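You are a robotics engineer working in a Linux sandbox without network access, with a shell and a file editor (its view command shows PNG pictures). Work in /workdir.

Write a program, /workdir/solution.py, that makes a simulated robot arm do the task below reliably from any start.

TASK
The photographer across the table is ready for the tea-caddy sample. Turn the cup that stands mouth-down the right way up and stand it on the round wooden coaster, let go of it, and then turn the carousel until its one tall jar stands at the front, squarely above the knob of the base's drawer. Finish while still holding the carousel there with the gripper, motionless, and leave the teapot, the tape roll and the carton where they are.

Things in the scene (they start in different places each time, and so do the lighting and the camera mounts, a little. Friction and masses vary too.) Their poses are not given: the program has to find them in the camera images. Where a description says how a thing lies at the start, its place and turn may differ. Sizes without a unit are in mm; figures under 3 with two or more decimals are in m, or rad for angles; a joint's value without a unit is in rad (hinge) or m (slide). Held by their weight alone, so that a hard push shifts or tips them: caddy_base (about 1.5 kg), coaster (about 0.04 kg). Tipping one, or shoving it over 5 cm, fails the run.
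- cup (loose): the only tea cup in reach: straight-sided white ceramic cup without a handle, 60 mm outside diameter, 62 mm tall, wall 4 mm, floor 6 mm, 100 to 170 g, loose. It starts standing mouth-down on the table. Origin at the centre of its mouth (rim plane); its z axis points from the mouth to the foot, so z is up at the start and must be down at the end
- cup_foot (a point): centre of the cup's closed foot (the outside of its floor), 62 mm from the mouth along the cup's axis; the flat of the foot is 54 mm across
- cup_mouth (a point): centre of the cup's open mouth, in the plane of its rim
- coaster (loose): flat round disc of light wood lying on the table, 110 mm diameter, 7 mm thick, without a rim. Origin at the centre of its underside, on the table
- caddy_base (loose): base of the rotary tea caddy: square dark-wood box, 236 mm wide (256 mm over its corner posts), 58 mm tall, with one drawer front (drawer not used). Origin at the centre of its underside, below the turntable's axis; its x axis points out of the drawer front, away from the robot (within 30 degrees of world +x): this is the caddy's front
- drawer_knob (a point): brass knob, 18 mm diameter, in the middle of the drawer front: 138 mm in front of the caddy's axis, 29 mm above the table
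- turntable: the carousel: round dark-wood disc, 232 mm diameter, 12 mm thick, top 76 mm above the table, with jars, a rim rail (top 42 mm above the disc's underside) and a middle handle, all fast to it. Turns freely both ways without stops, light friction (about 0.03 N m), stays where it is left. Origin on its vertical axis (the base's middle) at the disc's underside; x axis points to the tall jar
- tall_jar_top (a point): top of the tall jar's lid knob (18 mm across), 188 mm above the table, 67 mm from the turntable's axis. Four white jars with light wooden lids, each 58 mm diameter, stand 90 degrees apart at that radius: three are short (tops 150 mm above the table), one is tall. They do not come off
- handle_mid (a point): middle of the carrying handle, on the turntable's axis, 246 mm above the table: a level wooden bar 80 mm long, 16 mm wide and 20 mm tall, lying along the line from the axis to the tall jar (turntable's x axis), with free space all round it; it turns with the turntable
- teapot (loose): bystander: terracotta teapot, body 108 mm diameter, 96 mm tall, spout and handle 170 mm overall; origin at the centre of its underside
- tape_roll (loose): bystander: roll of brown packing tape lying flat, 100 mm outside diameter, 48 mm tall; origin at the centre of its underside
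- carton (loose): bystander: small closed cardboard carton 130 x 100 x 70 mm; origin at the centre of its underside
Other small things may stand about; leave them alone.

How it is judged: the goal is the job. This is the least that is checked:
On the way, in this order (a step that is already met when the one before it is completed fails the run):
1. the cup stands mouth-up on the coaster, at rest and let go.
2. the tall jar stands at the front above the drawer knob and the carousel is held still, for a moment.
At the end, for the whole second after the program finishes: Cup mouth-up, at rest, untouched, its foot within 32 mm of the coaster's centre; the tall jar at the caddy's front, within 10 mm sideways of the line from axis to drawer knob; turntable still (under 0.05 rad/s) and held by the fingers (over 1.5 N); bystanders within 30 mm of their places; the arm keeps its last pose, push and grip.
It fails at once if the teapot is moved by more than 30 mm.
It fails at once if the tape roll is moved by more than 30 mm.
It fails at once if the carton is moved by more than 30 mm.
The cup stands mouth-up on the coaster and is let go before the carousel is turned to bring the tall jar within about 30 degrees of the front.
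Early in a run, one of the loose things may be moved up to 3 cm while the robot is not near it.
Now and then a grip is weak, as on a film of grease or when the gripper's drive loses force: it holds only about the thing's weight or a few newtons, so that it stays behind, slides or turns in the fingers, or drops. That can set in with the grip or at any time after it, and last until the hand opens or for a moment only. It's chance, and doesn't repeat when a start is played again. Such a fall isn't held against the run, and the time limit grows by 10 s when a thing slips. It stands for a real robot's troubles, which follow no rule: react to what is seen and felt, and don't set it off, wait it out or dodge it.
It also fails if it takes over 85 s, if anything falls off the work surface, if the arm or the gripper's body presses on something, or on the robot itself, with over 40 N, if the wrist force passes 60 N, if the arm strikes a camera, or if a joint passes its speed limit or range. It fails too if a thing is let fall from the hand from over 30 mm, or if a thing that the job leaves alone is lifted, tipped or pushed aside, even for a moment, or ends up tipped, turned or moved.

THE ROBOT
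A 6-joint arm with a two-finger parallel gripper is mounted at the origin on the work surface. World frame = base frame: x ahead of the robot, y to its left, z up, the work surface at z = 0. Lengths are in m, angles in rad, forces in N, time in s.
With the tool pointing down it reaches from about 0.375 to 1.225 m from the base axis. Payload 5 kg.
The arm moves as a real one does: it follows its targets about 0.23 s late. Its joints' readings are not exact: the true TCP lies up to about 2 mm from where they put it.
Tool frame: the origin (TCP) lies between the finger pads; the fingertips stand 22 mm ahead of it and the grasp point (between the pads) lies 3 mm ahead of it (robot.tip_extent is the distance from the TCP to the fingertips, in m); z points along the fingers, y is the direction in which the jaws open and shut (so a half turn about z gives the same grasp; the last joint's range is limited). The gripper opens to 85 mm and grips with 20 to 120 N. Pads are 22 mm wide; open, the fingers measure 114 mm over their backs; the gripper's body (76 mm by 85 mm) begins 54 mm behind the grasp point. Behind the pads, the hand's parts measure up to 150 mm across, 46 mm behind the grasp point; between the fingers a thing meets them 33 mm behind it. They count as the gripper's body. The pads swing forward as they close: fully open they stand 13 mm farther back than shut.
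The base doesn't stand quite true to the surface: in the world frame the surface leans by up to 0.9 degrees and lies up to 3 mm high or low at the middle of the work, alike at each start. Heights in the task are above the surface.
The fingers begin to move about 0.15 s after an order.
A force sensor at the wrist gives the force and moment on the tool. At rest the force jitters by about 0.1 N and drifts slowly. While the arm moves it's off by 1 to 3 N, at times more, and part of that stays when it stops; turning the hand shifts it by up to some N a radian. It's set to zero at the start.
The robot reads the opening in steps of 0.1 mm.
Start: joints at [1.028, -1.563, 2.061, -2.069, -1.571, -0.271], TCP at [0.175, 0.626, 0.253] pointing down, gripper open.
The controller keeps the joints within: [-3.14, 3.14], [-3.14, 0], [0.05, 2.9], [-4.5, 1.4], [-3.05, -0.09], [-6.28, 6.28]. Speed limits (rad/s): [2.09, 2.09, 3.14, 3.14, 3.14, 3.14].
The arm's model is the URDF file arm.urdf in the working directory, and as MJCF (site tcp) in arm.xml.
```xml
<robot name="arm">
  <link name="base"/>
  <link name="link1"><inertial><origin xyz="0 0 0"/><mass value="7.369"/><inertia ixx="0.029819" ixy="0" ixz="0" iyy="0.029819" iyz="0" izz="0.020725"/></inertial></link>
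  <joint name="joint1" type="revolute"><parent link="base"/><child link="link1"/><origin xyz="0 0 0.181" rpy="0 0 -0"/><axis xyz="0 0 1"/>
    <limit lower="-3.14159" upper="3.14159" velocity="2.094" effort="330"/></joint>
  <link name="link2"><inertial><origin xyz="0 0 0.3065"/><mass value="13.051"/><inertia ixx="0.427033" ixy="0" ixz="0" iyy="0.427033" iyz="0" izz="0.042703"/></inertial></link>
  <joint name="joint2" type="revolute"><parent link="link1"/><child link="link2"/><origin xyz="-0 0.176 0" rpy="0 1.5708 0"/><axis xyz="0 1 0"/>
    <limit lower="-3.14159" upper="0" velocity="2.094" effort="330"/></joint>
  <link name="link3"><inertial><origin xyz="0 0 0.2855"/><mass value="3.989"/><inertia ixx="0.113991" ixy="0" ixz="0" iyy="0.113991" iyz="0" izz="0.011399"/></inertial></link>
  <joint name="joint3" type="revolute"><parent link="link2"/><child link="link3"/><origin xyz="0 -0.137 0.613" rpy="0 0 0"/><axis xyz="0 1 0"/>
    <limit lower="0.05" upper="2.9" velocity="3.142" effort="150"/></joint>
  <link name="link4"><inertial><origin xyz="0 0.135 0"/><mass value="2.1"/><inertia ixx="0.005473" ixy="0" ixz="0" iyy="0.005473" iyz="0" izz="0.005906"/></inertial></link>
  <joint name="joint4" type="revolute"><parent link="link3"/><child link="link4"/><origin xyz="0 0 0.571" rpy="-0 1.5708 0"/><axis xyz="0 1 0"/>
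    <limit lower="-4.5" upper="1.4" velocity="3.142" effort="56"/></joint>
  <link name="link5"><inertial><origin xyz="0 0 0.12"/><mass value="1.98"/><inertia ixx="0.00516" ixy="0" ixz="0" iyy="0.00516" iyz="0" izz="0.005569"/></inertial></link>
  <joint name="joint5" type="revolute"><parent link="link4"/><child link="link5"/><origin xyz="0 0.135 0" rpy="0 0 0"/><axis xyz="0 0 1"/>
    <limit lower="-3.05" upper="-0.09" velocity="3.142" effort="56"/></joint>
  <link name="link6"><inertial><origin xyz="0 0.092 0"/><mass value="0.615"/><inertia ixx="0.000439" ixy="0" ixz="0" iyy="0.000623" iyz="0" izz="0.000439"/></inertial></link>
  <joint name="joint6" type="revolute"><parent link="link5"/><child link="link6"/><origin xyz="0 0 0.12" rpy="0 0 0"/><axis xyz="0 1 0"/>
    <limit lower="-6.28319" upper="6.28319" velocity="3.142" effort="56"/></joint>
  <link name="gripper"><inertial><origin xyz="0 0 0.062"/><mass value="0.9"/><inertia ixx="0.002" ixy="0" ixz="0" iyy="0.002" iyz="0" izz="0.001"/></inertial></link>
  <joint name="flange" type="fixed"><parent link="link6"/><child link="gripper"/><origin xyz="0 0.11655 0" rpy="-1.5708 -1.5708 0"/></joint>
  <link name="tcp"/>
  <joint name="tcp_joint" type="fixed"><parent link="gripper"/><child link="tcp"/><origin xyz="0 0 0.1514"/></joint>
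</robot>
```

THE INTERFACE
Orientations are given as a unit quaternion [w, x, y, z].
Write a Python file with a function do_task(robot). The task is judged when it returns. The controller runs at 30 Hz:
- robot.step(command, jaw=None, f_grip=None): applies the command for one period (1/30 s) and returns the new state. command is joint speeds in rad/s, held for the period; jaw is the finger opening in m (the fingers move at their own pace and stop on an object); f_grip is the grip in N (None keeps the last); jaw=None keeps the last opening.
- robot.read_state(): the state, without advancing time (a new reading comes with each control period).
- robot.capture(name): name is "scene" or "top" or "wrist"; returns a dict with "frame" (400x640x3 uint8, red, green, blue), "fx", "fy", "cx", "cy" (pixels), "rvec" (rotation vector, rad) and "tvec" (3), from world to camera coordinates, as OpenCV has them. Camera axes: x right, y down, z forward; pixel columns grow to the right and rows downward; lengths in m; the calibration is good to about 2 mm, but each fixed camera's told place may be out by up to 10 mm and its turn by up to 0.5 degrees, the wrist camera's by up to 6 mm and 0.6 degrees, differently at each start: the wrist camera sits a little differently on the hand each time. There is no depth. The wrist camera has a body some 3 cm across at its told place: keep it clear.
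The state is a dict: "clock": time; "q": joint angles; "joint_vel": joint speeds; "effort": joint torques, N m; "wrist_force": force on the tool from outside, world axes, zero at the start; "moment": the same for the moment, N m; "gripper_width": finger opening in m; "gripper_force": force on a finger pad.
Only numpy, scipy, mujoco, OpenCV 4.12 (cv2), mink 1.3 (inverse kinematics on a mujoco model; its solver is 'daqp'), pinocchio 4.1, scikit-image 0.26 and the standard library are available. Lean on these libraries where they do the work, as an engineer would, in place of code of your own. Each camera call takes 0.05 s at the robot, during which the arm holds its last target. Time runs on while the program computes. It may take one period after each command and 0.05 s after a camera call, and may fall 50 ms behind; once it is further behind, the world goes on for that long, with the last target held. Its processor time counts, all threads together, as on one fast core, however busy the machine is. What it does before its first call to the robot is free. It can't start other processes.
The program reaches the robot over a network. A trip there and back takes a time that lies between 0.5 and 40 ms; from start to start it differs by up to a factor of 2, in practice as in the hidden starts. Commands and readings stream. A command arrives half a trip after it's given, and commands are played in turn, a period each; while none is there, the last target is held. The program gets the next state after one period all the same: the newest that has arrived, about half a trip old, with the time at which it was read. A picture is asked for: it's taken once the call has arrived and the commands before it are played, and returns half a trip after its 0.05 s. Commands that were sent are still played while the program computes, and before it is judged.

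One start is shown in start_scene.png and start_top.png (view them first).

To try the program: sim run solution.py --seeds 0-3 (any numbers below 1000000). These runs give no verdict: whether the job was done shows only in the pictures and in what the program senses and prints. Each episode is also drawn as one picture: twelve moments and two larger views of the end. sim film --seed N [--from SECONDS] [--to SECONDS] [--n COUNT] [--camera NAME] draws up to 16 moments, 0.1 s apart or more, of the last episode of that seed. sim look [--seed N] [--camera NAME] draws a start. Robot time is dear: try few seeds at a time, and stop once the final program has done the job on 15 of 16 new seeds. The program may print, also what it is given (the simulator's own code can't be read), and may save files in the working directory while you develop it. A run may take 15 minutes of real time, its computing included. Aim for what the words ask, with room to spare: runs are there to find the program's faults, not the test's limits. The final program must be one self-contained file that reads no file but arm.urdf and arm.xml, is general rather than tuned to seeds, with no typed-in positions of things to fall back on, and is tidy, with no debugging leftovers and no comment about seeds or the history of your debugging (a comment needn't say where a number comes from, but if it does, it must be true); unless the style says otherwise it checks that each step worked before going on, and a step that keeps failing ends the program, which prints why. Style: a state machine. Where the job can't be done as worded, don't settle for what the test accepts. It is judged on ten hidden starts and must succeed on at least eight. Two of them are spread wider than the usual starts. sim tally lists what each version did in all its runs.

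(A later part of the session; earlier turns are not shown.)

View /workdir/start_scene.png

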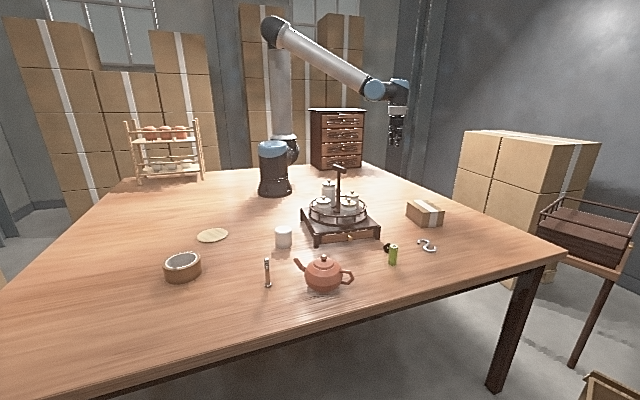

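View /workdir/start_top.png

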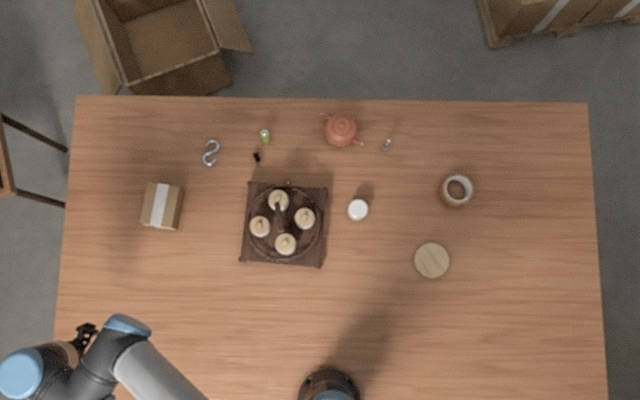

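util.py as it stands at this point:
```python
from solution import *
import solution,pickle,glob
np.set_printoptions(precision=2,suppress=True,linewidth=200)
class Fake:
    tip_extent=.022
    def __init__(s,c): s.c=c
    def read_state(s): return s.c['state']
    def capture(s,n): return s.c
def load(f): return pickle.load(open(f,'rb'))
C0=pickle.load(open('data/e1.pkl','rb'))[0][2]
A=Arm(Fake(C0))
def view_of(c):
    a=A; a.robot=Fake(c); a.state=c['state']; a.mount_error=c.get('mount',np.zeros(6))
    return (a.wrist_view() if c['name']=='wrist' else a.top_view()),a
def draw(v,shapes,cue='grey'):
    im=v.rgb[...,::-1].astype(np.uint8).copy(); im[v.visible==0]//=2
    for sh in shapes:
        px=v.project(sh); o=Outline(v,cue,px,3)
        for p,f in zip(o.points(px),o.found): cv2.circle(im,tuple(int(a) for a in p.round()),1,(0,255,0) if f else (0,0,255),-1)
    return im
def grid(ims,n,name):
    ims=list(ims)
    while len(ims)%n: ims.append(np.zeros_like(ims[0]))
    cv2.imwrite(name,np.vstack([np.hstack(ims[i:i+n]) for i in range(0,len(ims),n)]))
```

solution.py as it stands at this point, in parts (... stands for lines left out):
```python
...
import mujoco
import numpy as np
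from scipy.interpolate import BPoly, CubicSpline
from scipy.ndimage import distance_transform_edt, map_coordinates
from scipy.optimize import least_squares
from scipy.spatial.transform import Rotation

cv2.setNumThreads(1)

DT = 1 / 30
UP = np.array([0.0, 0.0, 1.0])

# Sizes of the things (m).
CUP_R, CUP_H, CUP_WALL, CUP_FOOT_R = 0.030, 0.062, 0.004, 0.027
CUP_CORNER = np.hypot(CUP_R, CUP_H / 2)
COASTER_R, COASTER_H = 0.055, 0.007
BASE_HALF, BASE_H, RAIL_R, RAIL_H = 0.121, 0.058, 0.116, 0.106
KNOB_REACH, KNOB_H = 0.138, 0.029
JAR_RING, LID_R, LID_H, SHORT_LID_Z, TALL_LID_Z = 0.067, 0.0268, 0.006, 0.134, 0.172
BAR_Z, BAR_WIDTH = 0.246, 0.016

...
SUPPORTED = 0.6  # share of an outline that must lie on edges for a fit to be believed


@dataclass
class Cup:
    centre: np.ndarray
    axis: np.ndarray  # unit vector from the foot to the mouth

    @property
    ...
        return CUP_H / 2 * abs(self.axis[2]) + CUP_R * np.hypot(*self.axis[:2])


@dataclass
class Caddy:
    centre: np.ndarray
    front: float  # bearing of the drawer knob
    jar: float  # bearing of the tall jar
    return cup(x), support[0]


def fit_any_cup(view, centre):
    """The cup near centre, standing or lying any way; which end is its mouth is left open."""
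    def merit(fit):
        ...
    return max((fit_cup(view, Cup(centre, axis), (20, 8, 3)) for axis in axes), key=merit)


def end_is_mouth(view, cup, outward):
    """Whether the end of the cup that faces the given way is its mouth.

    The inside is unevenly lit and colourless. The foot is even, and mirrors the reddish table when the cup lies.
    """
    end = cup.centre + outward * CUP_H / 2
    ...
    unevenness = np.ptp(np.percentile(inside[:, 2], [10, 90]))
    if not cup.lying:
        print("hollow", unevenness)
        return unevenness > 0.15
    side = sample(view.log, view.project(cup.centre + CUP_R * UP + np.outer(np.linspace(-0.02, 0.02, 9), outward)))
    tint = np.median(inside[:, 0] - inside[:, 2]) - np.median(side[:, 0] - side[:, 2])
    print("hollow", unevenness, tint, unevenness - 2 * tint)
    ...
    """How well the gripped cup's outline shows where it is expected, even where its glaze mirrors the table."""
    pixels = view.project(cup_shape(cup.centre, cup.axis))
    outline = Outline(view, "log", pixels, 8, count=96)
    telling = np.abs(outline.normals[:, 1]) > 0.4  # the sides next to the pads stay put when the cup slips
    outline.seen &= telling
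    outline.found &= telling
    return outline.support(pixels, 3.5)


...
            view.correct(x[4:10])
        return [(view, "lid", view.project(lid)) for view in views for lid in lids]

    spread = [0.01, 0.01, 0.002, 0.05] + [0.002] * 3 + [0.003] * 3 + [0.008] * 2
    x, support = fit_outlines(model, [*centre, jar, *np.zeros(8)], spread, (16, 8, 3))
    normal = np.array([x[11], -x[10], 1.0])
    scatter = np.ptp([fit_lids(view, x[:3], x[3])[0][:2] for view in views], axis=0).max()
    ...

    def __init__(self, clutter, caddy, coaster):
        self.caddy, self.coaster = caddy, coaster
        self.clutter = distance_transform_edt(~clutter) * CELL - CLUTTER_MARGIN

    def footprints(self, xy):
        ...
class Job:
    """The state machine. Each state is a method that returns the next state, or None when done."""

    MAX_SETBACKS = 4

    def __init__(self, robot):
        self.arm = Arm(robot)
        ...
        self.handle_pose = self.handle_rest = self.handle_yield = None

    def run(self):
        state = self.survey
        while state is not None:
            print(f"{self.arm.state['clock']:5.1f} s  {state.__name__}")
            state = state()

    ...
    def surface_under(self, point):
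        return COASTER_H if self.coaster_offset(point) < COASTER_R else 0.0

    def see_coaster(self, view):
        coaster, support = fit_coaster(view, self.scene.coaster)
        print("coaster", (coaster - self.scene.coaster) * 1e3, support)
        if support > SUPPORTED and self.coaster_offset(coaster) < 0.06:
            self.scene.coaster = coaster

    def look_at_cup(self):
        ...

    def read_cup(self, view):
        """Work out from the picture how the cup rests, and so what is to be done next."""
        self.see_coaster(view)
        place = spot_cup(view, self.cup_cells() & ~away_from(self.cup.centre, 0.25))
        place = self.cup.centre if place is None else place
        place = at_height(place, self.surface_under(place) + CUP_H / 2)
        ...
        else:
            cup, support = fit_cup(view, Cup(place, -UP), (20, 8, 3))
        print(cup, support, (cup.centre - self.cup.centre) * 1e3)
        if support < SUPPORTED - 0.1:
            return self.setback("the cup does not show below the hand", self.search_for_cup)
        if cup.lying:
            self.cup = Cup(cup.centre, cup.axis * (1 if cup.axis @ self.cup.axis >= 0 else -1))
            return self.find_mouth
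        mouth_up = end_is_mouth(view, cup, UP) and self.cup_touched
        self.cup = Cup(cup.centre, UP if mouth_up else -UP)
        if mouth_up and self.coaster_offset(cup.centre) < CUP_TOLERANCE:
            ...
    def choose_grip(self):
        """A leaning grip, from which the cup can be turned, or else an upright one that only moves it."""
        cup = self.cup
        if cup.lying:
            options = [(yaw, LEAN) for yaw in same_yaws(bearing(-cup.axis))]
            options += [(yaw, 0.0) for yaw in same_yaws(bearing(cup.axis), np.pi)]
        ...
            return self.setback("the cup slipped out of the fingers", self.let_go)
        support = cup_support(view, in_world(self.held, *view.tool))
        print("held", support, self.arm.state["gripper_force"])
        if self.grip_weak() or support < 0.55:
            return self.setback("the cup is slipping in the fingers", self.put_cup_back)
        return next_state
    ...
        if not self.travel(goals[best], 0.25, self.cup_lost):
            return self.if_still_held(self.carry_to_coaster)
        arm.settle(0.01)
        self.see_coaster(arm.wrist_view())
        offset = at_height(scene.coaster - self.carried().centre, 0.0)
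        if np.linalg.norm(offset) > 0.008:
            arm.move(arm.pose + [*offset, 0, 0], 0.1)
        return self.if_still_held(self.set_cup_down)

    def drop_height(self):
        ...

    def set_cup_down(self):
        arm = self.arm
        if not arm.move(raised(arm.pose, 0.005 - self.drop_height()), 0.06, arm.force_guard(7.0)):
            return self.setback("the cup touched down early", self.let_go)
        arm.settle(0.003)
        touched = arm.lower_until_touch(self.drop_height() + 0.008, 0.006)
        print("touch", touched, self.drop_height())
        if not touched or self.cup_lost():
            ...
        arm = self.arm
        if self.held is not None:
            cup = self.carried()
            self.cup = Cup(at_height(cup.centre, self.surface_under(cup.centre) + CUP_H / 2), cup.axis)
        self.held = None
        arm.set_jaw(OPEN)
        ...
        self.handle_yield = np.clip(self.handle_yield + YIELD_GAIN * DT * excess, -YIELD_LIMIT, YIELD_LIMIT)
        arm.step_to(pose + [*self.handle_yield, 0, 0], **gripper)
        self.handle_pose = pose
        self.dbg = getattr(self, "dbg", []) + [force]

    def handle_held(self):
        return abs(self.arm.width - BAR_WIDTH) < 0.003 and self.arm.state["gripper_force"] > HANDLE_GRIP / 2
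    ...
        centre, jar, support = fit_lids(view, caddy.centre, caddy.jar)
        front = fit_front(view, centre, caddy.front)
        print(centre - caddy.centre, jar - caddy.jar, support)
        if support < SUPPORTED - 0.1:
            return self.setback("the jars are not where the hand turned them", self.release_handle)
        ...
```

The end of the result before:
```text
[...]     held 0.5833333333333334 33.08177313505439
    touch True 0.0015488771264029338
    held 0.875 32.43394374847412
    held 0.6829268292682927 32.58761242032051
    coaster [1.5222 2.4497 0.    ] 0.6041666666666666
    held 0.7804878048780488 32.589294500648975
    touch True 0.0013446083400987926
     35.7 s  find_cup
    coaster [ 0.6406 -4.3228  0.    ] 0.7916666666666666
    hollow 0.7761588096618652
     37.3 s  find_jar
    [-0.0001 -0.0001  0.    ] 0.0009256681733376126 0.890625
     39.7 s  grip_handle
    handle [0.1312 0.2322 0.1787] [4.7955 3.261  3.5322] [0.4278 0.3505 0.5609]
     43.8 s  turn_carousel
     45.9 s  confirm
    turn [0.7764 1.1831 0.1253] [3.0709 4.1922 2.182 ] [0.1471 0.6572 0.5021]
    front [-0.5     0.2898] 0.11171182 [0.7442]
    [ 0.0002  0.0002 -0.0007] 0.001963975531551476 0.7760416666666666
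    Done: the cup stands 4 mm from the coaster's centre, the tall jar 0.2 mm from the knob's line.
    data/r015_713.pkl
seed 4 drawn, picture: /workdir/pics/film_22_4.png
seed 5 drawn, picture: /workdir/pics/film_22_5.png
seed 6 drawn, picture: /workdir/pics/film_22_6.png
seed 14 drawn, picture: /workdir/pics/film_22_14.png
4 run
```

```bash
cd /workdir; cat > t11.py <<'E'
from util import *
import io,contextlib
def quiet(f,*a):
    with contextlib.redirect_stdout(io.StringIO()): return f(*a)
def sup(view,cup,reach,tol,ny):
    px=view.project(cup_shape(cup.centre,cup.axis)); o=Outline(view,'log',px,reach,count=96); t=o.normals[:,1]<-ny; o.seen&=t; o.found&=t; return o.support(px,tol)
R={}
for f in sorted(glob.glob('data/r0*'))[1:]:
    caps=load(f)[0]
    c=caps[0]
    if c['name']=='wrist':
        g=cv2.GaussianBlur(c['frame'][...,0].astype(np.float32)-c['frame'][...,2],(0,0),1)
        # knuckle outer edges at a few rows
        w=[]
        for row in (380,390):
            m=g[row]<np.median(g[200])*.45; w.append(np.argmax(m[100:])+100)
        m=g[280:300].mean(0)<np.median(g[280])*.6; i=np.nonzero(m[200:560])[0]+200
        cal=[k for k in caps if k.get('caddy') and k['caddy'][0][2]!=0]
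        print(f,'span',i[-1]-i[0],'knuckle',w,'z %.1f'%(cal[-1]['caddy'][0][2]*1e3),cal[-1]['mount']*1e3)
    for c in caps:
        if c['by'].startswith('if_still') and c['state']['gripper_force']>20:
            v,a=view_of(c); h=Cup(*c['held']); g=np.array([0,0,GRIP_SHORT])
            for P in [(8,3.5,.4),(8,4.5,.3),(10,4.5,.3),(12,5,.3)]:
                r=[]
                for ang,d in [(0,0),(.3,0),(-.3,0),(.6,0),(-.6,0),(1.2,0),(-1.2,0),(0,[.006,0,0]),(0,[-.006,0,0]),(0,[0,0,.008]),(0,[-.006,0,.006]),(0,[.006,0,.006])]:
                    M=rotation([0,ang,0]); r.append(sup(v,in_world(Cup(g+M@(h.centre-g)+d,M@h.axis),*v.tool),*P))
                R.setdefault(P,[]).append(r)
for P,r in R.items():
    r=np.array(r); print(P,np.sort(r[:,0])[:8],'missed',(r[:,1:]>.55).mean(0))
E
python t11.py; sim film --seed 6 --from 11.5 --to 15 --n 8
```

```text
data/r008_712.pkl span 253 knuckle [np.int64(144), np.int64(139)] z 1.6 [ 6.19  4.48  1.34 -0.65  1.89  0.25]
data/r009_702.pkl span 272 knuckle [np.int64(147), np.int64(142)] z -0.8 [ 2.81 -0.2  -0.08  1.37  3.09  0.79]
data/r010_706.pkl span 250 knuckle [np.int64(116), np.int64(111)] z 5.3 [-3.67  1.7   0.38 -2.48 -2.02 -0.06]
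data/r011_712.pkl span 328 knuckle [np.int64(123), np.int64(117)] z 1.6 [-4.29  2.54  0.75 -1.23 -3.73 -0.41]
data/r012_705.pkl span 285 knuckle [np.int64(129), np.int64(122)] z -0.3 [ 0.52 -2.8  -0.93  2.33  0.66  0.39]
data/r013_713.pkl span 263 knuckle [np.int64(136), np.int64(130)] z -4.3 [-0.82  0.15  0.02  0.43 -1.77 -0.15]
data/r014_712.pkl span 253 knuckle [np.int64(144), np.int64(139)] z 1.5 [ 0.16  2.46  0.49  0.32 -1.63 -0.13]
data/r015_713.pkl span 317 knuckle [np.int64(139), np.int64(134)] z 4.6 [ 0.02  0.94  0.07  0.08 -0.12  0.18]
(8, 3.5, 0.4) [0.6  0.61 0.61 0.68 0.73 0.79 0.83 0.83] missed [0.72 0.49 0.03 0.01 0.31 0.   0.01 0.   0.03 0.01 0.04]
(8, 4.5, 0.3) [0.71 0.73 0.87 0.9  0.91 0.92 0.93 0.94] missed [1.   0.6  0.09 0.03 0.42 0.   0.03 0.   0.37 0.03 0.04]
(10, 4.5, 0.3) [0.67 0.73 0.84 0.87 0.91 0.91 0.92 0.92] missed [0.97 0.6  0.04 0.03 0.4  0.   0.   0.   0.37 0.03 0.  ]
(12, 5, 0.3) [0.79 0.8  0.84 0.87 0.91 0.92 0.96 0.96] missed [1.   0.73 0.03 0.03 0.45 0.   0.   0.   0.51 0.06 0.  ]
picture: /workdir/pics/part_0_6.png
```

```bash
cd /workdir; cat > t12.py <<'E'
from util import *
ims=[]
for f in ['r013','r009','r014','r015','r010']:
    c=load(glob.glob(f'data/{f}*')[0])[0][0]; ims.append(cv2.resize(c['frame'][245:335,220:540,::-1],None,fx=4,fy=3,interpolation=cv2.INTER_CUBIC))
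grid(ims,1,'m1.png')
E
python t12.py
```

View /workdir/m1.png

View /workdir/pics/part_0_6.png

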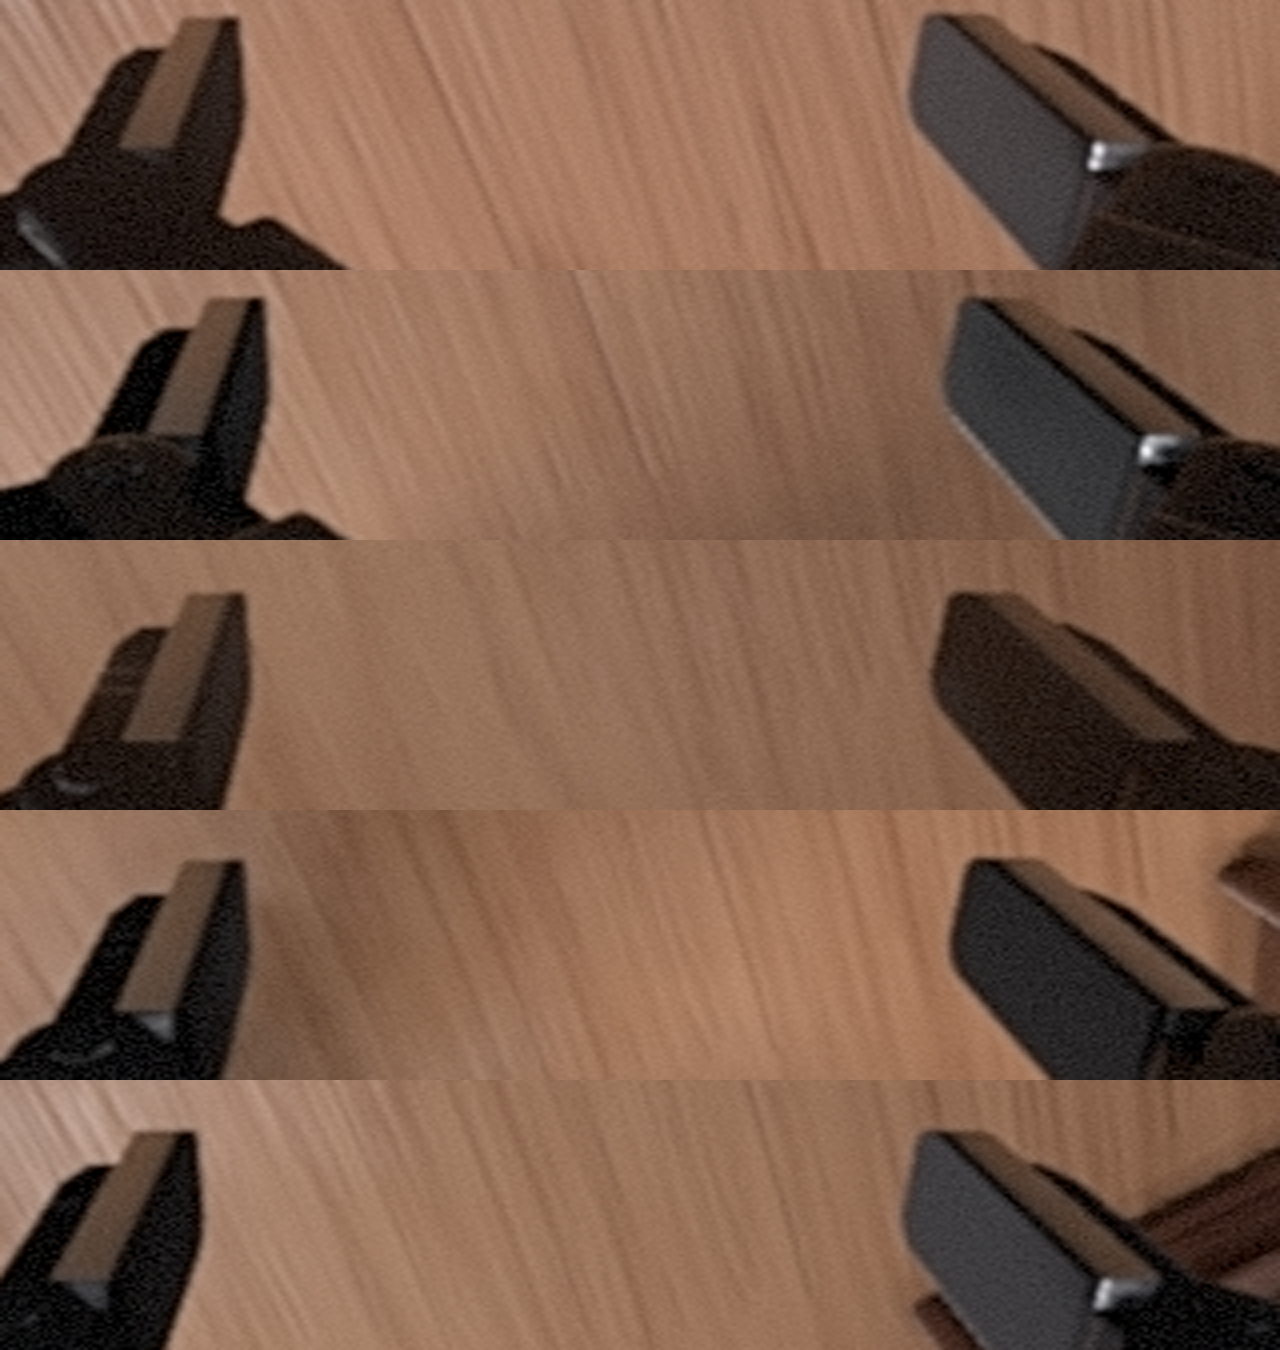

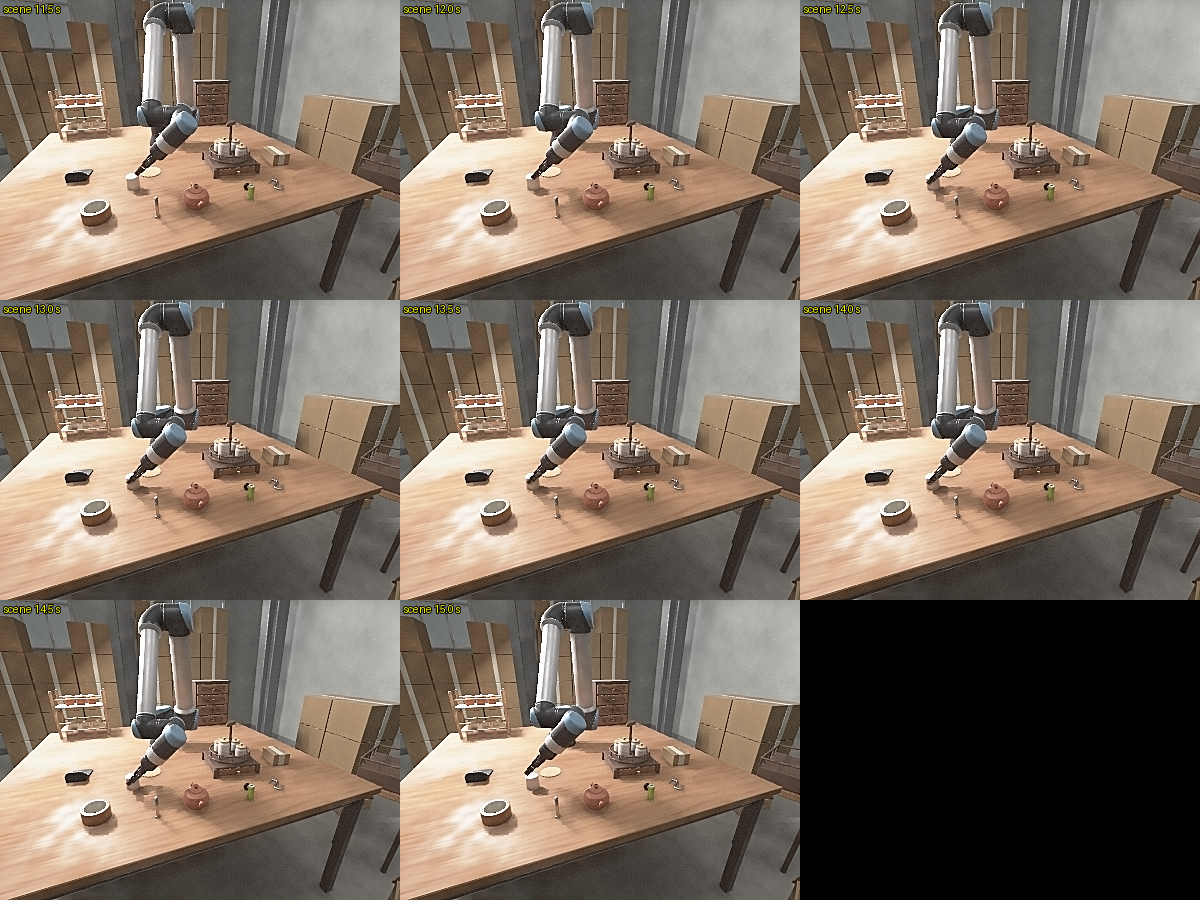

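```bash
cd /workdir; python - <<'E'
import re
def rep(a,b):
    global s
    assert a in s, a
    s=s.replace(a,b)
s=''.join(open(f'p{i}.py').read() for i in range(5))
# debugging output out
s=re.sub(r'\n *print\((?!f"|\n)[^\n]*(?=\n)','',s)
rep('''        self.dbg = getattr(self, "dbg", []) + [force]\n''','')
rep('''# Sizes of the things (m).''','''# Sizes of the things (m). The base's top plate and the lids are as measured in wrist pictures.''')
rep("0.134, 0.172","0.1355, 0.1735")
rep("import distance_transform_edt,","import binary_fill_holes, distance_transform_edt,")
rep("from scipy.spatial.transform import Rotation\n","")
rep("distance_transform_edt(~clutter)","distance_transform_edt(~binary_fill_holes(clutter))")
rep('''    spread = [0.01, 0.01, 0.002, 0.05] + [0.002] * 3 + [0.003] * 3 + [0.008] * 2
    x, support = fit_outlines(model, [*centre, jar,''','''    spread = [0.01, 0.01, 0.0012, 0.05] + [0.003] * 3 + [0.003] * 3 + [0.008] * 2
    x, support = fit_outlines(model, [*centre[:2], 0.0, jar,''')
rep('''    telling = np.abs(outline.normals[:, 1]) > 0.4  # the sides next to the pads stay put when the cup slips
    outline.seen &= telling
    outline.found &= telling
    return outline.support(pixels, 3.5)''','''    far_edge = outline.normals[:, 1] < -0.3  # the sides next to the pads stay put when the cup slips
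    outline.seen &= far_edge
    outline.found &= far_edge
    return outline.support(pixels, 4.0)''')
rep("support < 0.55:","support < SUPPORTED - 0.1:")
rep('''        return unevenness > 0.15
''','''        rim = sample(view.log, view.project(ring(end, CUP_R - CUP_WALL / 2, outward)))
        return unevenness + np.median(rim[:, 2]) - np.median(inside[:, 2]) > 0.22
''')
rep('''    The inside is unevenly lit and colourless. The foot is even, and mirrors the reddish table when the cup lies.''',
'''    The inside is unevenly lit, darker than the rim and colourless. The foot is evenly lit, and it mirrors
    the reddish table when the cup lies.''')
a,b=s.index("        place = spot_cup(view, self.cup_cells() & "),s.index("        if cup.lying:\n            self.cup = Cup(cup.centre, cup.axis * (1")
s=s[:a]+'''        expected = self.cup.centre
        place = spot_cup(view, self.cup_cells() & ~away_from(expected, 0.25))
        places = [expected] if place is None else [place]
        if np.linalg.norm((places[0] - expected)[:2]) > 0.03:
            places.append(expected)
        axes = ANY_ATTITUDE if self.cup_touched else [-UP]
        cup, support = fit_best_cup(view, [Cup(self.resting(place), axis) for place in places for axis in axes])
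        if support < SUPPORTED - 0.1:
            return self.setback("the cup does not show below the hand", self.search_for_cup)
        if np.linalg.norm(cup.centre - expected) > 0.07:
            self.cup = Cup(cup.centre, self.cup.axis)
            return self.setback("the cup has moved", self.find_cup)
'''+s[b:]
a,b=s.index("def fit_any_cup"),s.index("def end_is_mouth")
s=s[:a]+'''def fit_best_cup(view, guesses):
    """The best of the fits from several guesses; which end is the mouth is left open."""
    def merit(fit):
        pixels = view.project(cup_shape(fit[0].centre, fit[0].axis))
        return fit[1] + Outline(view, "grey", pixels, 3).support(pixels, 0.9)

    return max((fit_cup(view, guess, (20, 8, 3)) for guess in guesses), key=merit)


'''+s[b:]
rep('''

@dataclass
class Cup''','''
ANY_ATTITUDE = [-UP] + [heading(k * np.pi / 6) for k in range(6)]  # standing, or lying at some bearing


@dataclass
class Cup''')
rep("believed\n\nANY","believed\nANY")
rep("end_is_mouth(view, cup, UP) and self.cup_touched","self.cup_touched and end_is_mouth(view, cup, UP)")
rep('''    def see_coaster(self, view):
        coaster, support = fit_coaster(view, self.scene.coaster)
        if support > SUPPORTED and self.coaster_offset(coaster) < 0.06:
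            self.scene.coaster = coaster
''','''    def resting(self, point):
        """The centre of a cup that rests at the point."""
        return at_height(point, self.surface_under(point) + CUP_H / 2)
''')
rep('''        self.see_coaster(view)
''','''        coaster, support = fit_coaster(view, self.scene.coaster)
        if support > SUPPORTED and self.coaster_offset(coaster) < 0.06:
            self.scene.coaster = coaster
''')
rep('''        self.see_coaster(arm.wrist_view())
        offset = at_height(scene.coaster - self.carried().centre, 0.0)
        if np.linalg.norm(offset) > 0.008:
            arm.move(arm.pose + [*offset, 0, 0], 0.1)
''','''        coaster, support = fit_coaster(arm.wrist_view(), scene.coaster)
        if support > SUPPORTED - 0.15 and 0.012 < self.coaster_offset(coaster) < 0.05:  # this low view is only rough
            scene.coaster = coaster
            return self.setback("the coaster has moved", self.carry_to_coaster)
''')
rep("Cup(at_height(cup.centre, self.surface_under(cup.centre) + CUP_H / 2), cup.axis)","Cup(self.resting(cup.centre), cup.axis)")
rep("0.005 - self.drop_height()","0.006 - self.drop_height()")
rep("self.drop_height() + 0.008, 0.006","self.drop_height() + 0.012, 0.006")
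rep('''    MAX_SETBACKS = 4
''','''    MAX_SETBACKS = 4  # of one kind
    MAX_VISITS = 9  # to one state
''')
rep('''        state = self.survey
        while state is not None:
''','''        state, visits = self.survey, Counter()
        while state is not None:
            visits[state.__name__] += 1
            if visits[state.__name__] > self.MAX_VISITS:
                raise Failure(f"the job keeps coming back to {state.__name__}")
''')
open('solution.py','w').write(s)
E
mkdir -p old; mv p?.py old/; grep -n "print" solution.py; sed -n '/^# ---.*the job/,$p' solution.py
```

```text
719:    """What stands on the table, as footprints with heights."""
725:    def footprints(self, xy):
739:                for distance, height in self.footprints(centres[..., :2])]
758:        return np.min([distance for distance, _ in self.footprints(xy)] + [coaster], axis=0)
830:            print(f"{self.arm.state['clock']:5.1f} s  {state.__name__}")
838:        print(f"         {reason}")
1254:        print(f"Done: the cup stands {1000 * self.coaster_offset(self.cup.centre):.0f} mm from the coaster's centre, "
1268:        print(f"Stopped: {failure}.")
# ---------------------------------------------------------------------------------- the job

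CUP_GRIP, HANDLE_GRIP = 30.0, 25.0
GRIP_ALONG, GRIP_SHORT = 0.015, 0.004  # from the cup's centre: along its axis, and back along the fingers
CARRY_Z = 0.060  # height of the cup's centre in the air: low, so that a cup that slips has little way to fall
CADDY_LOOK_Z, CUP_LOOK_Z = 0.37, 0.19
LOW_ROUTES = [dict(bow=bow) for bow in (0.0, 0.04, -0.04, 0.08, -0.08, 0.14, -0.14)]
HIGH_ROUTES = ([dict(height=height) for height in (0.0, 0.1, 0.14, 0.18)]
               + [dict(height=height, straighten=straighten)
                  for height in (0.24, 0.32, 0.4, 0.5, 0.6) for straighten in (False, True)])
CUP_TOLERANCE, JAR_TOLERANCE = 0.018, np.radians(2.0)
YIELD_FORCE, YIELD_GAIN, YIELD_LIMIT = 1.2, 0.0004, 0.006  # dead band (N), m/s per N, travel (m)


def cup_grip(cup, yaw, lean):
    """The hand pose that grips the cup across its axis, near the end that faces the hand."""
    pose = pose_of(cup.centre, yaw, lean)
    pose[:3] -= GRIP_ALONG * np.clip(np.sqrt(2) * tool_axes(pose)[:, 2] @ cup.axis, -1, 1) * cup.axis
    return backed_off(pose, GRIP_SHORT)


def holding(held, centre, yaw, lean):
    """The hand poses that put the centre of the cup, held as given in the tool frame, at centre."""
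    yaw, lean, x, y, z = np.broadcast_arrays(yaw, lean, *np.moveaxis(centre, -1, 0))
    poses = np.stack([x, y, z, yaw, lean], axis=-1)
    poses[..., :3] -= tool_axes(poses) @ held.centre
    return poses


def in_world(held, point, axes):
    return Cup(point + axes @ held.centre, axes @ held.axis)


def same_yaws(yaw, period=2 * np.pi):
    """The yaws within the last joint's range that differ from yaw by whole periods."""
    yaws = wrap(yaw) + period * np.arange(-3, 4)
    return yaws[np.abs(yaws) < 4.8]


class Job:
    """The state machine. Each state is a method that returns the next state, or None when done."""

    MAX_SETBACKS = 4  # of one kind
    MAX_VISITS = 9  # to one state

    def __init__(self, robot):
        self.arm = Arm(robot)
        self.setbacks = Counter()
        self.scene = None
        self.top_map = None  # clutter, caddy, cup and coaster as the top camera first showed them
        self.top_error = None  # how far from their true places the top camera shows things
        self.table_normal = UP
        self.cup = None  # where the cup was last seen or put
        self.cup_touched = False
        self.held = None  # the cup in the tool frame, while it is gripped
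        self.sensor_bias = np.zeros(3)  # the part of the force reading that turns with the hand
        self.handle_pose = self.handle_rest = self.handle_yield = None

    def run(self):
        state, visits = self.survey, Counter()
        while state is not None:
            visits[state.__name__] += 1
            if visits[state.__name__] > self.MAX_VISITS:
                raise Failure(f"the job keeps coming back to {state.__name__}")
            print(f"{self.arm.state['clock']:5.1f} s  {state.__name__}")
            state = state()

    def setback(self, reason, next_state):
        """Note a step that did not work; one that keeps failing ends the job."""
        self.setbacks[reason] += 1
        if self.setbacks[reason] >= self.MAX_SETBACKS:
            raise Failure(f"{reason}, {self.MAX_SETBACKS} times")
        print(f"         {reason}")
        return next_state

    # ------------------------------------------------------------------ getting about

    def loaded_hand(self):
        return np.vstack([[*self.held.centre, CUP_CORNER], HAND])

    def travel(self, goal, speed=0.6, stop_if=None):
        """Go to goal on the lowest route that keeps clear of everything."""
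        arm, scene = self.arm, self.scene
        if self.held is None:
            spheres, cup, routes, wanted = HAND, self.cup, HIGH_ROUTES, 0.035
        else:
            spheres, cup, routes, wanted = self.loaded_hand(), None, LOW_ROUTES + HIGH_ROUTES, 0.025
        ends = scene.hand_clearance(np.array([arm.pose, goal]), spheres, cup)
        wanted = min(wanted, ends.min() - 0.004)
        best, best_gap = None, min(wanted, 0.0) - 0.004
        for route in routes:
            path = arch(arm.pose, goal, **route)
            gap = scene.hand_clearance(path, spheres, cup).min()
            if gap > best_gap + 0.002:
                links = np.array([arm.link_spheres(q) for q in arm.joint_path(path)])
                gap = min(gap, scene.clearance(links[:, FOREARM:, :3], links[:, FOREARM:, 3]).min() + 0.02)
            if gap > best_gap + 0.002:
                best, best_gap = path, gap
            if best_gap >= wanted - 0.002:
                break
        if best is None:
            raise Failure(f"there is no clear way to {goal.round(2)}")
        return arm.follow(best, speed, stop_if)

    def turning_time(self, yaw):
        return 0.6 * np.abs(yaw - self.arm.pose[3])

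    def look_at(self, point, z, yaws=YAWS, lean=0.0, ahead=0.0, extra_cost=0.0):
        """Take a wrist picture of the point from TCP height z or above, at the handiest of the given yaws."""
        poses = np.array([[pose_of(at_height(point, z + more) + ahead * heading(yaw), yaw, lean) for yaw in yaws]
                          for more in (0.0, 0.06, 0.12)])
        cost = (tightness(self.scene.hand_clearance(poses)) + self.turning_time(poses[..., 3])
                + 8 * poses[..., 2] + extra_cost)
        self.travel(poses.reshape(-1, 5)[np.argmin(cost)])
        self.arm.settle()
        return self.arm.wrist_view()

    # ------------------------------------------------------------------ finding things

    def survey(self):
        """Map the table from above."""
        top = self.arm.top_view()
        lids = spot_caddy(top, IN_REACH)
        if lids is None:
            return self.setback("the caddy is not in the top camera's picture", self.survey)
        centre, yaw = spot_base(top, lids[0])
        caddy = Caddy(centre, spot_front(top, centre, yaw), lids[1])
        clutter, cup, coaster = map_table(top, caddy)
        if cup is None or coaster is None:
            return self.setback("the cup or the coaster is not in the top camera's picture", self.survey)
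        self.top_map = clutter, caddy, cup, coaster
        self.scene = Scene(clutter, caddy, coaster)
        self.cup = Cup(at_height(cup, CUP_H / 2), -UP)
        return self.calibrate

    def calibrate(self):
        """Turn the hand above the jars, to find the wrist camera's mounting error and the force sensor's bias."""
        arm, caddy = self.arm, self.scene.caddy
        views, forces = [], []
        for yaw in np.copysign(np.pi / 2, arm.pose[3]) * np.array([1, 0, -1]):
            views.append(self.look_at(caddy.centre, CADDY_LOOK_Z, [yaw], ahead=-0.025))
            forces.append(arm.wait(0.1))
        centre, jar, _ = max((find_lids(view, caddy.centre) for view in views[::2]), key=lambda fit: fit[2])
        centre, jar, self.table_normal, mount_error, agree = calibrate_on_lids(views, centre, jar)
        self.scene.caddy = Caddy(centre, caddy.front, jar)
        if not agree:
            return self.setback("the pictures of the jars disagree", self.calibrate)
        arm.mount_error = mount_error
        self.sensor_bias = tool_axes(arm.pose).T @ at_height(forces[2] - forces[0], 0.0) / 2
        return self.update_map

    def update_map(self):
        """Map again, in case something has been moved, and take out the top camera's error."""
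        clutter, caddy, cup, coaster = self.top_map
        later_clutter, cup, coaster = map_table(self.arm.top_view(), caddy, (cup, coaster))
        clutter = clutter | later_clutter
        self.scene = Scene(clutter, self.scene.caddy, coaster)
        self.cup = Cup(at_height(cup, CUP_H / 2), -UP)
        view = self.look_at_cup()
        near_cup = spot_cup(view, ~away_from(cup, 0.06))
        near_coaster, support = fit_coaster(view, coaster)
        errors = [caddy.centre - self.scene.caddy.centre, 0 * UP if near_cup is None else cup - near_cup,
                  coaster - near_coaster if support > SUPPORTED else 0 * UP]
        self.top_error = at_height(np.median(errors, axis=0), 0.0)
        self.scene = Scene(shifted(clutter, self.top_error), self.scene.caddy, coaster - self.top_error)
        return self.read_cup(view)

    def cup_cells(self):
        """The cells of GRID on which the cup could be."""
        return self.scene.clearance(np.dstack([GRID, 0 * GRID[..., 0]])[..., None, :], 0.0) > 0.005

    def coaster_offset(self, point):
        return np.linalg.norm((point - self.scene.coaster)[:2])

    def surface_under(self, point):
        return COASTER_H if self.coaster_offset(point) < COASTER_R else 0.0

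    def resting(self, point):
        """The centre of a cup that rests at the point."""
        return at_height(point, self.surface_under(point) + CUP_H / 2)

    def look_at_cup(self):
        """A wrist picture from above the cup, with the coaster in view if it can be."""
        ahead = np.array([heading(yaw) for yaw in YAWS]) @ (self.scene.coaster - self.cup.centre)
        return self.look_at(self.cup.centre, CUP_LOOK_Z, extra_cost=1.0 * (np.abs(ahead - 0.03) > 0.07))

    def find_cup(self):
        return self.read_cup(self.look_at_cup())

    def read_cup(self, view):
        """Work out from the picture how the cup rests, and so what is to be done next."""
        coaster, support = fit_coaster(view, self.scene.coaster)
        if support > SUPPORTED and self.coaster_offset(coaster) < 0.06:
            self.scene.coaster = coaster
        expected = self.cup.centre
        place = spot_cup(view, self.cup_cells() & ~away_from(expected, 0.25))
        places = [expected] if place is None else [place]
        if np.linalg.norm((places[0] - expected)[:2]) > 0.03:
            places.append(expected)
        axes = ANY_ATTITUDE if self.cup_touched else [-UP]
        cup, support = fit_best_cup(view, [Cup(self.resting(place), axis) for place in places for axis in axes])
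        if support < SUPPORTED - 0.1:
            return self.setback("the cup does not show below the hand", self.search_for_cup)
        if np.linalg.norm(cup.centre - expected) > 0.07:
            self.cup = Cup(cup.centre, self.cup.axis)
            return self.setback("the cup has moved", self.find_cup)
        if cup.lying:
            self.cup = Cup(cup.centre, cup.axis * (1 if cup.axis @ self.cup.axis >= 0 else -1))
            return self.find_mouth
        mouth_up = self.cup_touched and end_is_mouth(view, cup, UP)
        self.cup = Cup(cup.centre, UP if mouth_up else -UP)
        if mouth_up and self.coaster_offset(cup.centre) < CUP_TOLERANCE:
            return self.find_jar
        return self.grip_cup

    def find_mouth(self):
        """Look into one end of the lying cup to tell its mouth from its foot."""
        centre = self.cup.centre
        view = self.look_at(centre, CUP_LOOK_Z - 0.04, same_yaws(bearing(self.cup.axis), np.pi), lean=-0.35, ahead=0.11)
        cup, support = fit_cup(view, self.cup, (20, 8, 3))
        if support < SUPPORTED - 0.1 or abs(cup.axis @ self.cup.axis) < 0.9:
            return self.setback("the lying cup does not look the same from the side", self.find_cup)
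        near_end = cup.axis * np.sign(cup.axis @ (view.eye - centre))
        self.cup = Cup(cup.centre, near_end if end_is_mouth(view, cup, near_end) else -near_end)
        return self.grip_cup

    def search_for_cup(self):
        """Take the arm out of the top camera's way and find the cup again."""
        aside = bearing(self.scene.caddy.centre) + 0.4
        self.travel(pose_of(0.62 * heading(aside) + CADDY_LOOK_Z * UP, self.arm.pose[3]), 0.8)
        self.arm.settle(0.02)
        place = spot_cup(self.arm.top_view(), shifted(self.cup_cells(), -self.top_error))
        if place is None:
            return self.setback("the cup is not in the top camera's picture", self.search_for_cup)
        self.cup = Cup(at_height(place - self.top_error, CUP_H / 2), self.cup.axis)
        return self.find_cup

    # ------------------------------------------------------------------ moving the cup

    def choose_grip(self):
        """A leaning grip, from which the cup can be turned, or else an upright one that only moves it."""
        cup = self.cup
        if cup.lying:
            options = [(yaw, LEAN) for yaw in same_yaws(bearing(-cup.axis))]
            options += [(yaw, 0.0) for yaw in same_yaws(bearing(cup.axis), np.pi)]
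        else:
            options = [(yaw, lean) for yaw in YAWS for lean in ([0.0] if cup.upright else [LEAN, 0.0])]
        poses = np.array([cup_grip(cup, *option) for option in options])
        gaps = self.scene.access(poses)
        best = np.argmin(tightness(gaps) + self.turning_time(poses[:, 3]) + 5 * (poses[:, 4] == 0))
        if gaps[best] < 0:
            raise Failure("there is no room for the hand beside the cup")
        return poses[best]

    def grip_cup(self):
        arm = self.arm
        pose = self.choose_grip()
        self.travel(backed_off(pose, STANDOFF))
        arm.settle(0.004)
        for _ in range(12):
            cup, support = fit_cup(arm.wrist_view(), self.cup)
            if support < SUPPORTED or abs(cup.axis @ self.cup.axis) < 0.95:
                return self.setback("the cup does not rest as expected", self.find_cup)
            moved = np.linalg.norm((cup.centre - self.cup.centre)[:2])
            self.cup = Cup(at_height(cup.centre, self.cup.centre[2]), cup.axis)
            if moved < 0.002:
                break
            arm.wait(0.15)
        else:
            return self.setback("the cup keeps rolling", self.find_cup)
        self.cup = cup
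        yaw = pose[3] + (wrap(2 * (bearing(cup.axis) - pose[3])) / 2 if cup.lying else 0.0)
        grip = cup_grip(cup, yaw, pose[4])
        if np.linalg.norm(grip[:3] - pose[:3]) > 0.015:
            return self.setback("the cup has moved", self.grip_cup)

        self.cup_touched = True
        if not arm.move(grip, 0.13, arm.force_guard(10.0)):
            return self.setback("the hand bumped on its way to the cup", self.let_go)
        arm.settle(0.005)
        arm.set_jaw(0.0, CUP_GRIP)
        if not self.fingers_on_cup():
            return self.setback("the fingers did not close on the cup", self.let_go)
        view = arm.wrist_view()
        gripped, support = fit_cup(view, cup, (14, 6, 3))
        cup = gripped if support > SUPPORTED else cup
        point, axes = view.tool
        self.held = Cup(axes.T @ (cup.centre - point), axes.T @ cup.axis)
        return self.lift_cup

    def fingers_on_cup(self):
        return abs(self.arm.width - 2 * CUP_R) < 0.005

    def cup_lost(self):
        return not self.fingers_on_cup()

    def grip_weak(self):
        return self.cup_lost() or self.arm.state["gripper_force"] < CUP_GRIP / 2

    def carried(self):
        """The held cup at the hand's target pose."""
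        return in_world(self.held, self.arm.pose[:3], tool_axes(self.arm.pose))

    def if_still_held(self, next_state):
        """Go on to next_state if fingers and camera agree that the cup sits as it was gripped."""
        self.arm.settle(0.02)
        view = self.arm.wrist_view()
        if self.cup_lost():
            return self.setback("the cup slipped out of the fingers", self.let_go)
        support = cup_support(view, in_world(self.held, *view.tool))
        if self.grip_weak() or support < SUPPORTED - 0.1:
            return self.setback("the cup is slipping in the fingers", self.put_cup_back)
        return next_state

    def lift_cup(self):
        arm = self.arm
        if not arm.move(raised(arm.pose, CARRY_Z - self.carried().centre[2]), 0.1, self.grip_weak):
            return self.if_still_held(self.lift_cup)
        return self.if_still_held(self.carry_to_coaster if self.cup.upright else self.carry_to_patch)

    def route_cost(self, goals):
        """The cost of carrying the cup straight to each goal: turning, and passing close to things."""
        way = self.arm.pose + np.linspace(0.15, 0.85, 5).reshape(-1, *[1] * goals.ndim) * (goals - self.arm.pose)
        gaps = self.scene.hand_clearance(way, self.loaded_hand()).min(axis=0)
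        return self.turning_time(goals[..., 3]) + 0.25 * tightness(np.maximum(gaps, 0))

    def carry_to_patch(self):
        """Take the cup to a clear patch of table, at a yaw that lets the hand lean either way there."""
        arm, scene, here = self.arm, self.scene, self.carried().centre
        spots = np.vstack([here[:2], GRID[::6, ::6][IN_REACH[::6, ::6]]])
        cost = (6 * np.linalg.norm(spots - here[:2], axis=1) + 2 * np.linalg.norm(spots - scene.coaster[:2], axis=1)
                + tightness(scene.free_radius(spots) - 0.05))
        cost[0] -= 1.0
        nearest = np.argsort(cost)[:80]
        centres = np.column_stack([spots[nearest], np.full(len(nearest), CUP_R)])[:, None]
        yaws = np.append(YAWS[::2], arm.pose[3])
        gaps = np.minimum(*(scene.access(holding(self.held, centres, yaws, lean)) for lean in (-LEAN, LEAN)))
        goals = holding(self.held, centres + (CARRY_Z - CUP_R) * UP, yaws, arm.pose[4])
        total = cost[nearest, None] + tightness(gaps) + self.route_cost(goals)
        best = np.unravel_index(np.argmin(total), total.shape)
        if total[best] > 500:
            raise Failure("there is no clear patch of table to turn the cup on")
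        next_state = self.turn_cup if arm.pose[4] > LEAN / 2 else self.set_cup_down
        if np.allclose(goals[best], arm.pose, atol=0.001):
            return next_state
        arrived = self.travel(goals[best], 0.25, self.cup_lost)
        return self.if_still_held(next_state if arrived else self.carry_to_patch)

    def turn_cup(self):
        """Swing the hand over about the cup's centre, which turns the cup by a quarter."""
        arm = self.arm
        swing = holding(self.held, self.carried().centre, arm.pose[3], np.linspace(arm.pose[4], -LEAN, 10))
        if not arm.follow(swing, 0.3, self.grip_weak):
            return self.if_still_held(self.turn_cup)
        return self.if_still_held(self.carry_to_coaster if self.carried().upright else self.set_cup_down)

    def carry_to_coaster(self):
        arm, scene = self.arm, self.scene
        yaws = np.append(YAWS, arm.pose[3])
        poses = holding(self.held, scene.coaster + (COASTER_H + CUP_H / 2) * UP, yaws, arm.pose[4])
        gaps = scene.access(poses)
        goals = raised(poses, CARRY_Z - COASTER_H - CUP_H / 2)
        best = np.argmin(tightness(gaps) + self.route_cost(goals))
        if gaps[best] < 0:
            raise Failure("there is no room for the hand beside the coaster")
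        if not self.travel(goals[best], 0.25, self.cup_lost):
            return self.if_still_held(self.carry_to_coaster)
        arm.settle(0.01)
        coaster, support = fit_coaster(arm.wrist_view(), scene.coaster)
        if support > SUPPORTED - 0.15 and 0.012 < self.coaster_offset(coaster) < 0.05:  # this low view is only rough
            scene.coaster = coaster
            return self.setback("the coaster has moved", self.carry_to_coaster)
        return self.if_still_held(self.set_cup_down)

    def drop_height(self):
        cup = self.carried()
        return cup.centre[2] - cup.depth - self.surface_under(cup.centre)

    def set_cup_down(self):
        arm = self.arm
        if not arm.move(raised(arm.pose, 0.006 - self.drop_height()), 0.06, arm.force_guard(7.0)):
            return self.setback("the cup touched down early", self.let_go)
        arm.settle(0.003)
        touched = arm.lower_until_touch(self.drop_height() + 0.012, 0.006)
        if not touched or self.cup_lost():
            return self.setback("the cup did not touch down as expected", self.let_go)
        self.release()
        return self.grip_cup if self.cup.lying else self.find_cup

    def put_cup_back(self):
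        """Lower a cup that no longer sits as it was gripped, feeling for the table all the way."""
        self.arm.lower_until_touch(self.drop_height() + 0.003, 0.010)
        return self.let_go

    def let_go(self):
        self.release()
        return self.find_cup

    def release(self):
        """Open the hand and lift it off the cup."""
        arm = self.arm
        if self.held is not None:
            cup = self.carried()
            self.cup = Cup(self.resting(cup.centre), cup.axis)
        self.held = None
        arm.set_jaw(OPEN)
        arm.move(raised(arm.pose, 0.06), 0.2)

    # ------------------------------------------------------------------ turning the carousel

    def find_jar(self):
        """Look at the carousel from above the tall jar, with the fingers already square to the handle."""
        caddy = self.scene.caddy
        turn = wrap(caddy.front - caddy.jar)
        yaws = same_yaws(caddy.jar)
        view = self.look_at(caddy.centre, CADDY_LOOK_Z, yaws[np.abs(yaws + turn) < 5.2], ahead=-0.025)
        centre, jar, support = find_lids(view, caddy.centre)
        if support < SUPPORTED:
            return self.setback("the jars' lids are unclear", self.find_jar)
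        turned = abs(wrap(jar - caddy.jar))
        caddy.centre, caddy.jar = centre, jar
        if turned > 0.3:
            return self.setback("the carousel has turned", self.find_jar)
        return self.grip_handle

    def step_yielding(self, pose, **gripper):
        """One step to pose, shifted so as to give way to the handle and not rock or drag the caddy."""
        arm = self.arm
        force = arm.state["wrist_force"] - arm.tool[1] @ self.sensor_bias - self.handle_rest
        excess = force * max(1 - YIELD_FORCE / max(np.linalg.norm(force), 1e-6), 0.0)
        self.handle_yield = np.clip(self.handle_yield + YIELD_GAIN * DT * excess, -YIELD_LIMIT, YIELD_LIMIT)
        arm.step_to(pose + [*self.handle_yield, 0, 0], **gripper)
        self.handle_pose = pose

    def handle_held(self):
        return abs(self.arm.width - BAR_WIDTH) < 0.003 and self.arm.state["gripper_force"] > HANDLE_GRIP / 2

    def grip_handle(self):
        arm, caddy = self.arm, self.scene.caddy
        yaw = arm.pose[3] + wrap(caddy.jar - arm.pose[3])
        bar = caddy.centre + SHORT_LID_Z * UP + (BAR_Z - SHORT_LID_Z) * self.table_normal
        pose = pose_of(bar + 0.010 * UP, yaw)  # the fingertips end at the bar's underside
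        arm.step(jaw=0.055)
        if not arm.follow(arch(arm.pose, pose, pose[2] + 0.07), 0.16, arm.force_guard(10.0)):
            return self.setback("the hand bumped on its way to the handle", self.release_handle)
        arm.settle()
        arm.set_jaw(BAR_WIDTH + 0.009, HANDLE_GRIP)
        self.handle_rest = arm.wait(0.2) - arm.tool[1] @ self.sensor_bias
        self.handle_yield = np.zeros(3)
        for width in np.linspace(BAR_WIDTH + 0.006, BAR_WIDTH - 0.002, 36):
            self.step_yielding(pose, jaw=width)
        for _ in range(15):
            self.step_yielding(pose, jaw=0.0)
        if not self.handle_held():
            return self.setback("the fingers have no firm hold of the handle", self.release_handle)
        return self.turn_carousel

    def turn_carousel(self):
        caddy, start = self.scene.caddy, self.handle_pose
        jar, turn = caddy.jar, wrap(caddy.front - caddy.jar)
        u = np.linspace(0, 1, int((0.8 + abs(turn) / 0.65) / DT))
        for angle in turn * (3 * u ** 2 - 2 * u ** 3):
            self.step_yielding(start + [0, 0, 0, angle, 0])
            caddy.jar = jar + angle
            if abs(self.arm.width - BAR_WIDTH) > 0.005:
                self.arm.wait(0.5)
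                return self.setback("the handle twisted in the fingers", self.release_handle)
        return self.confirm

    def confirm(self):
        """Let everything come to rest, then see that the tall jar is over the knob and the handle is held."""
        arm, caddy = self.arm, self.scene.caddy
        for _ in range(24):
            self.step_yielding(self.handle_pose)
        arm.wait(0.3)
        view = arm.wrist_view()
        centre, jar, support = fit_lids(view, caddy.centre, caddy.jar)
        front = fit_front(view, centre, caddy.front)
        if support < SUPPORTED - 0.1:
            return self.setback("the jars are not where the hand turned them", self.release_handle)
        arm.wait(0.2)
        if not self.handle_held():
            return self.setback("the fingers have no firm hold of the handle", self.release_handle)
        if front is None:
            return self.setback("the drawer knob does not show below the tall jar", self.confirm)
        caddy.jar, caddy.front = jar, front
        if abs(wrap(jar - front)) > JAR_TOLERANCE:
            return self.setback("the tall jar is not square above the knob", self.turn_carousel)
        print(f"Done: the cup stands {1000 * self.coaster_offset(self.cup.centre):.0f} mm from the coaster's centre, "
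              f"the tall jar {1000 * JAR_RING * abs(wrap(jar - front)):.1f} mm from the knob's line.")
        return None

    def release_handle(self):
        self.arm.set_jaw(OPEN)
        self.arm.move(pose_of(at_height(self.arm.pose, CADDY_LOOK_Z), *self.arm.pose[3:]), 0.25)
        return self.find_jar


def do_task(robot):
    try:
        Job(robot).run()
    except Failure as failure:
        print(f"Stopped: {failure}.")
```

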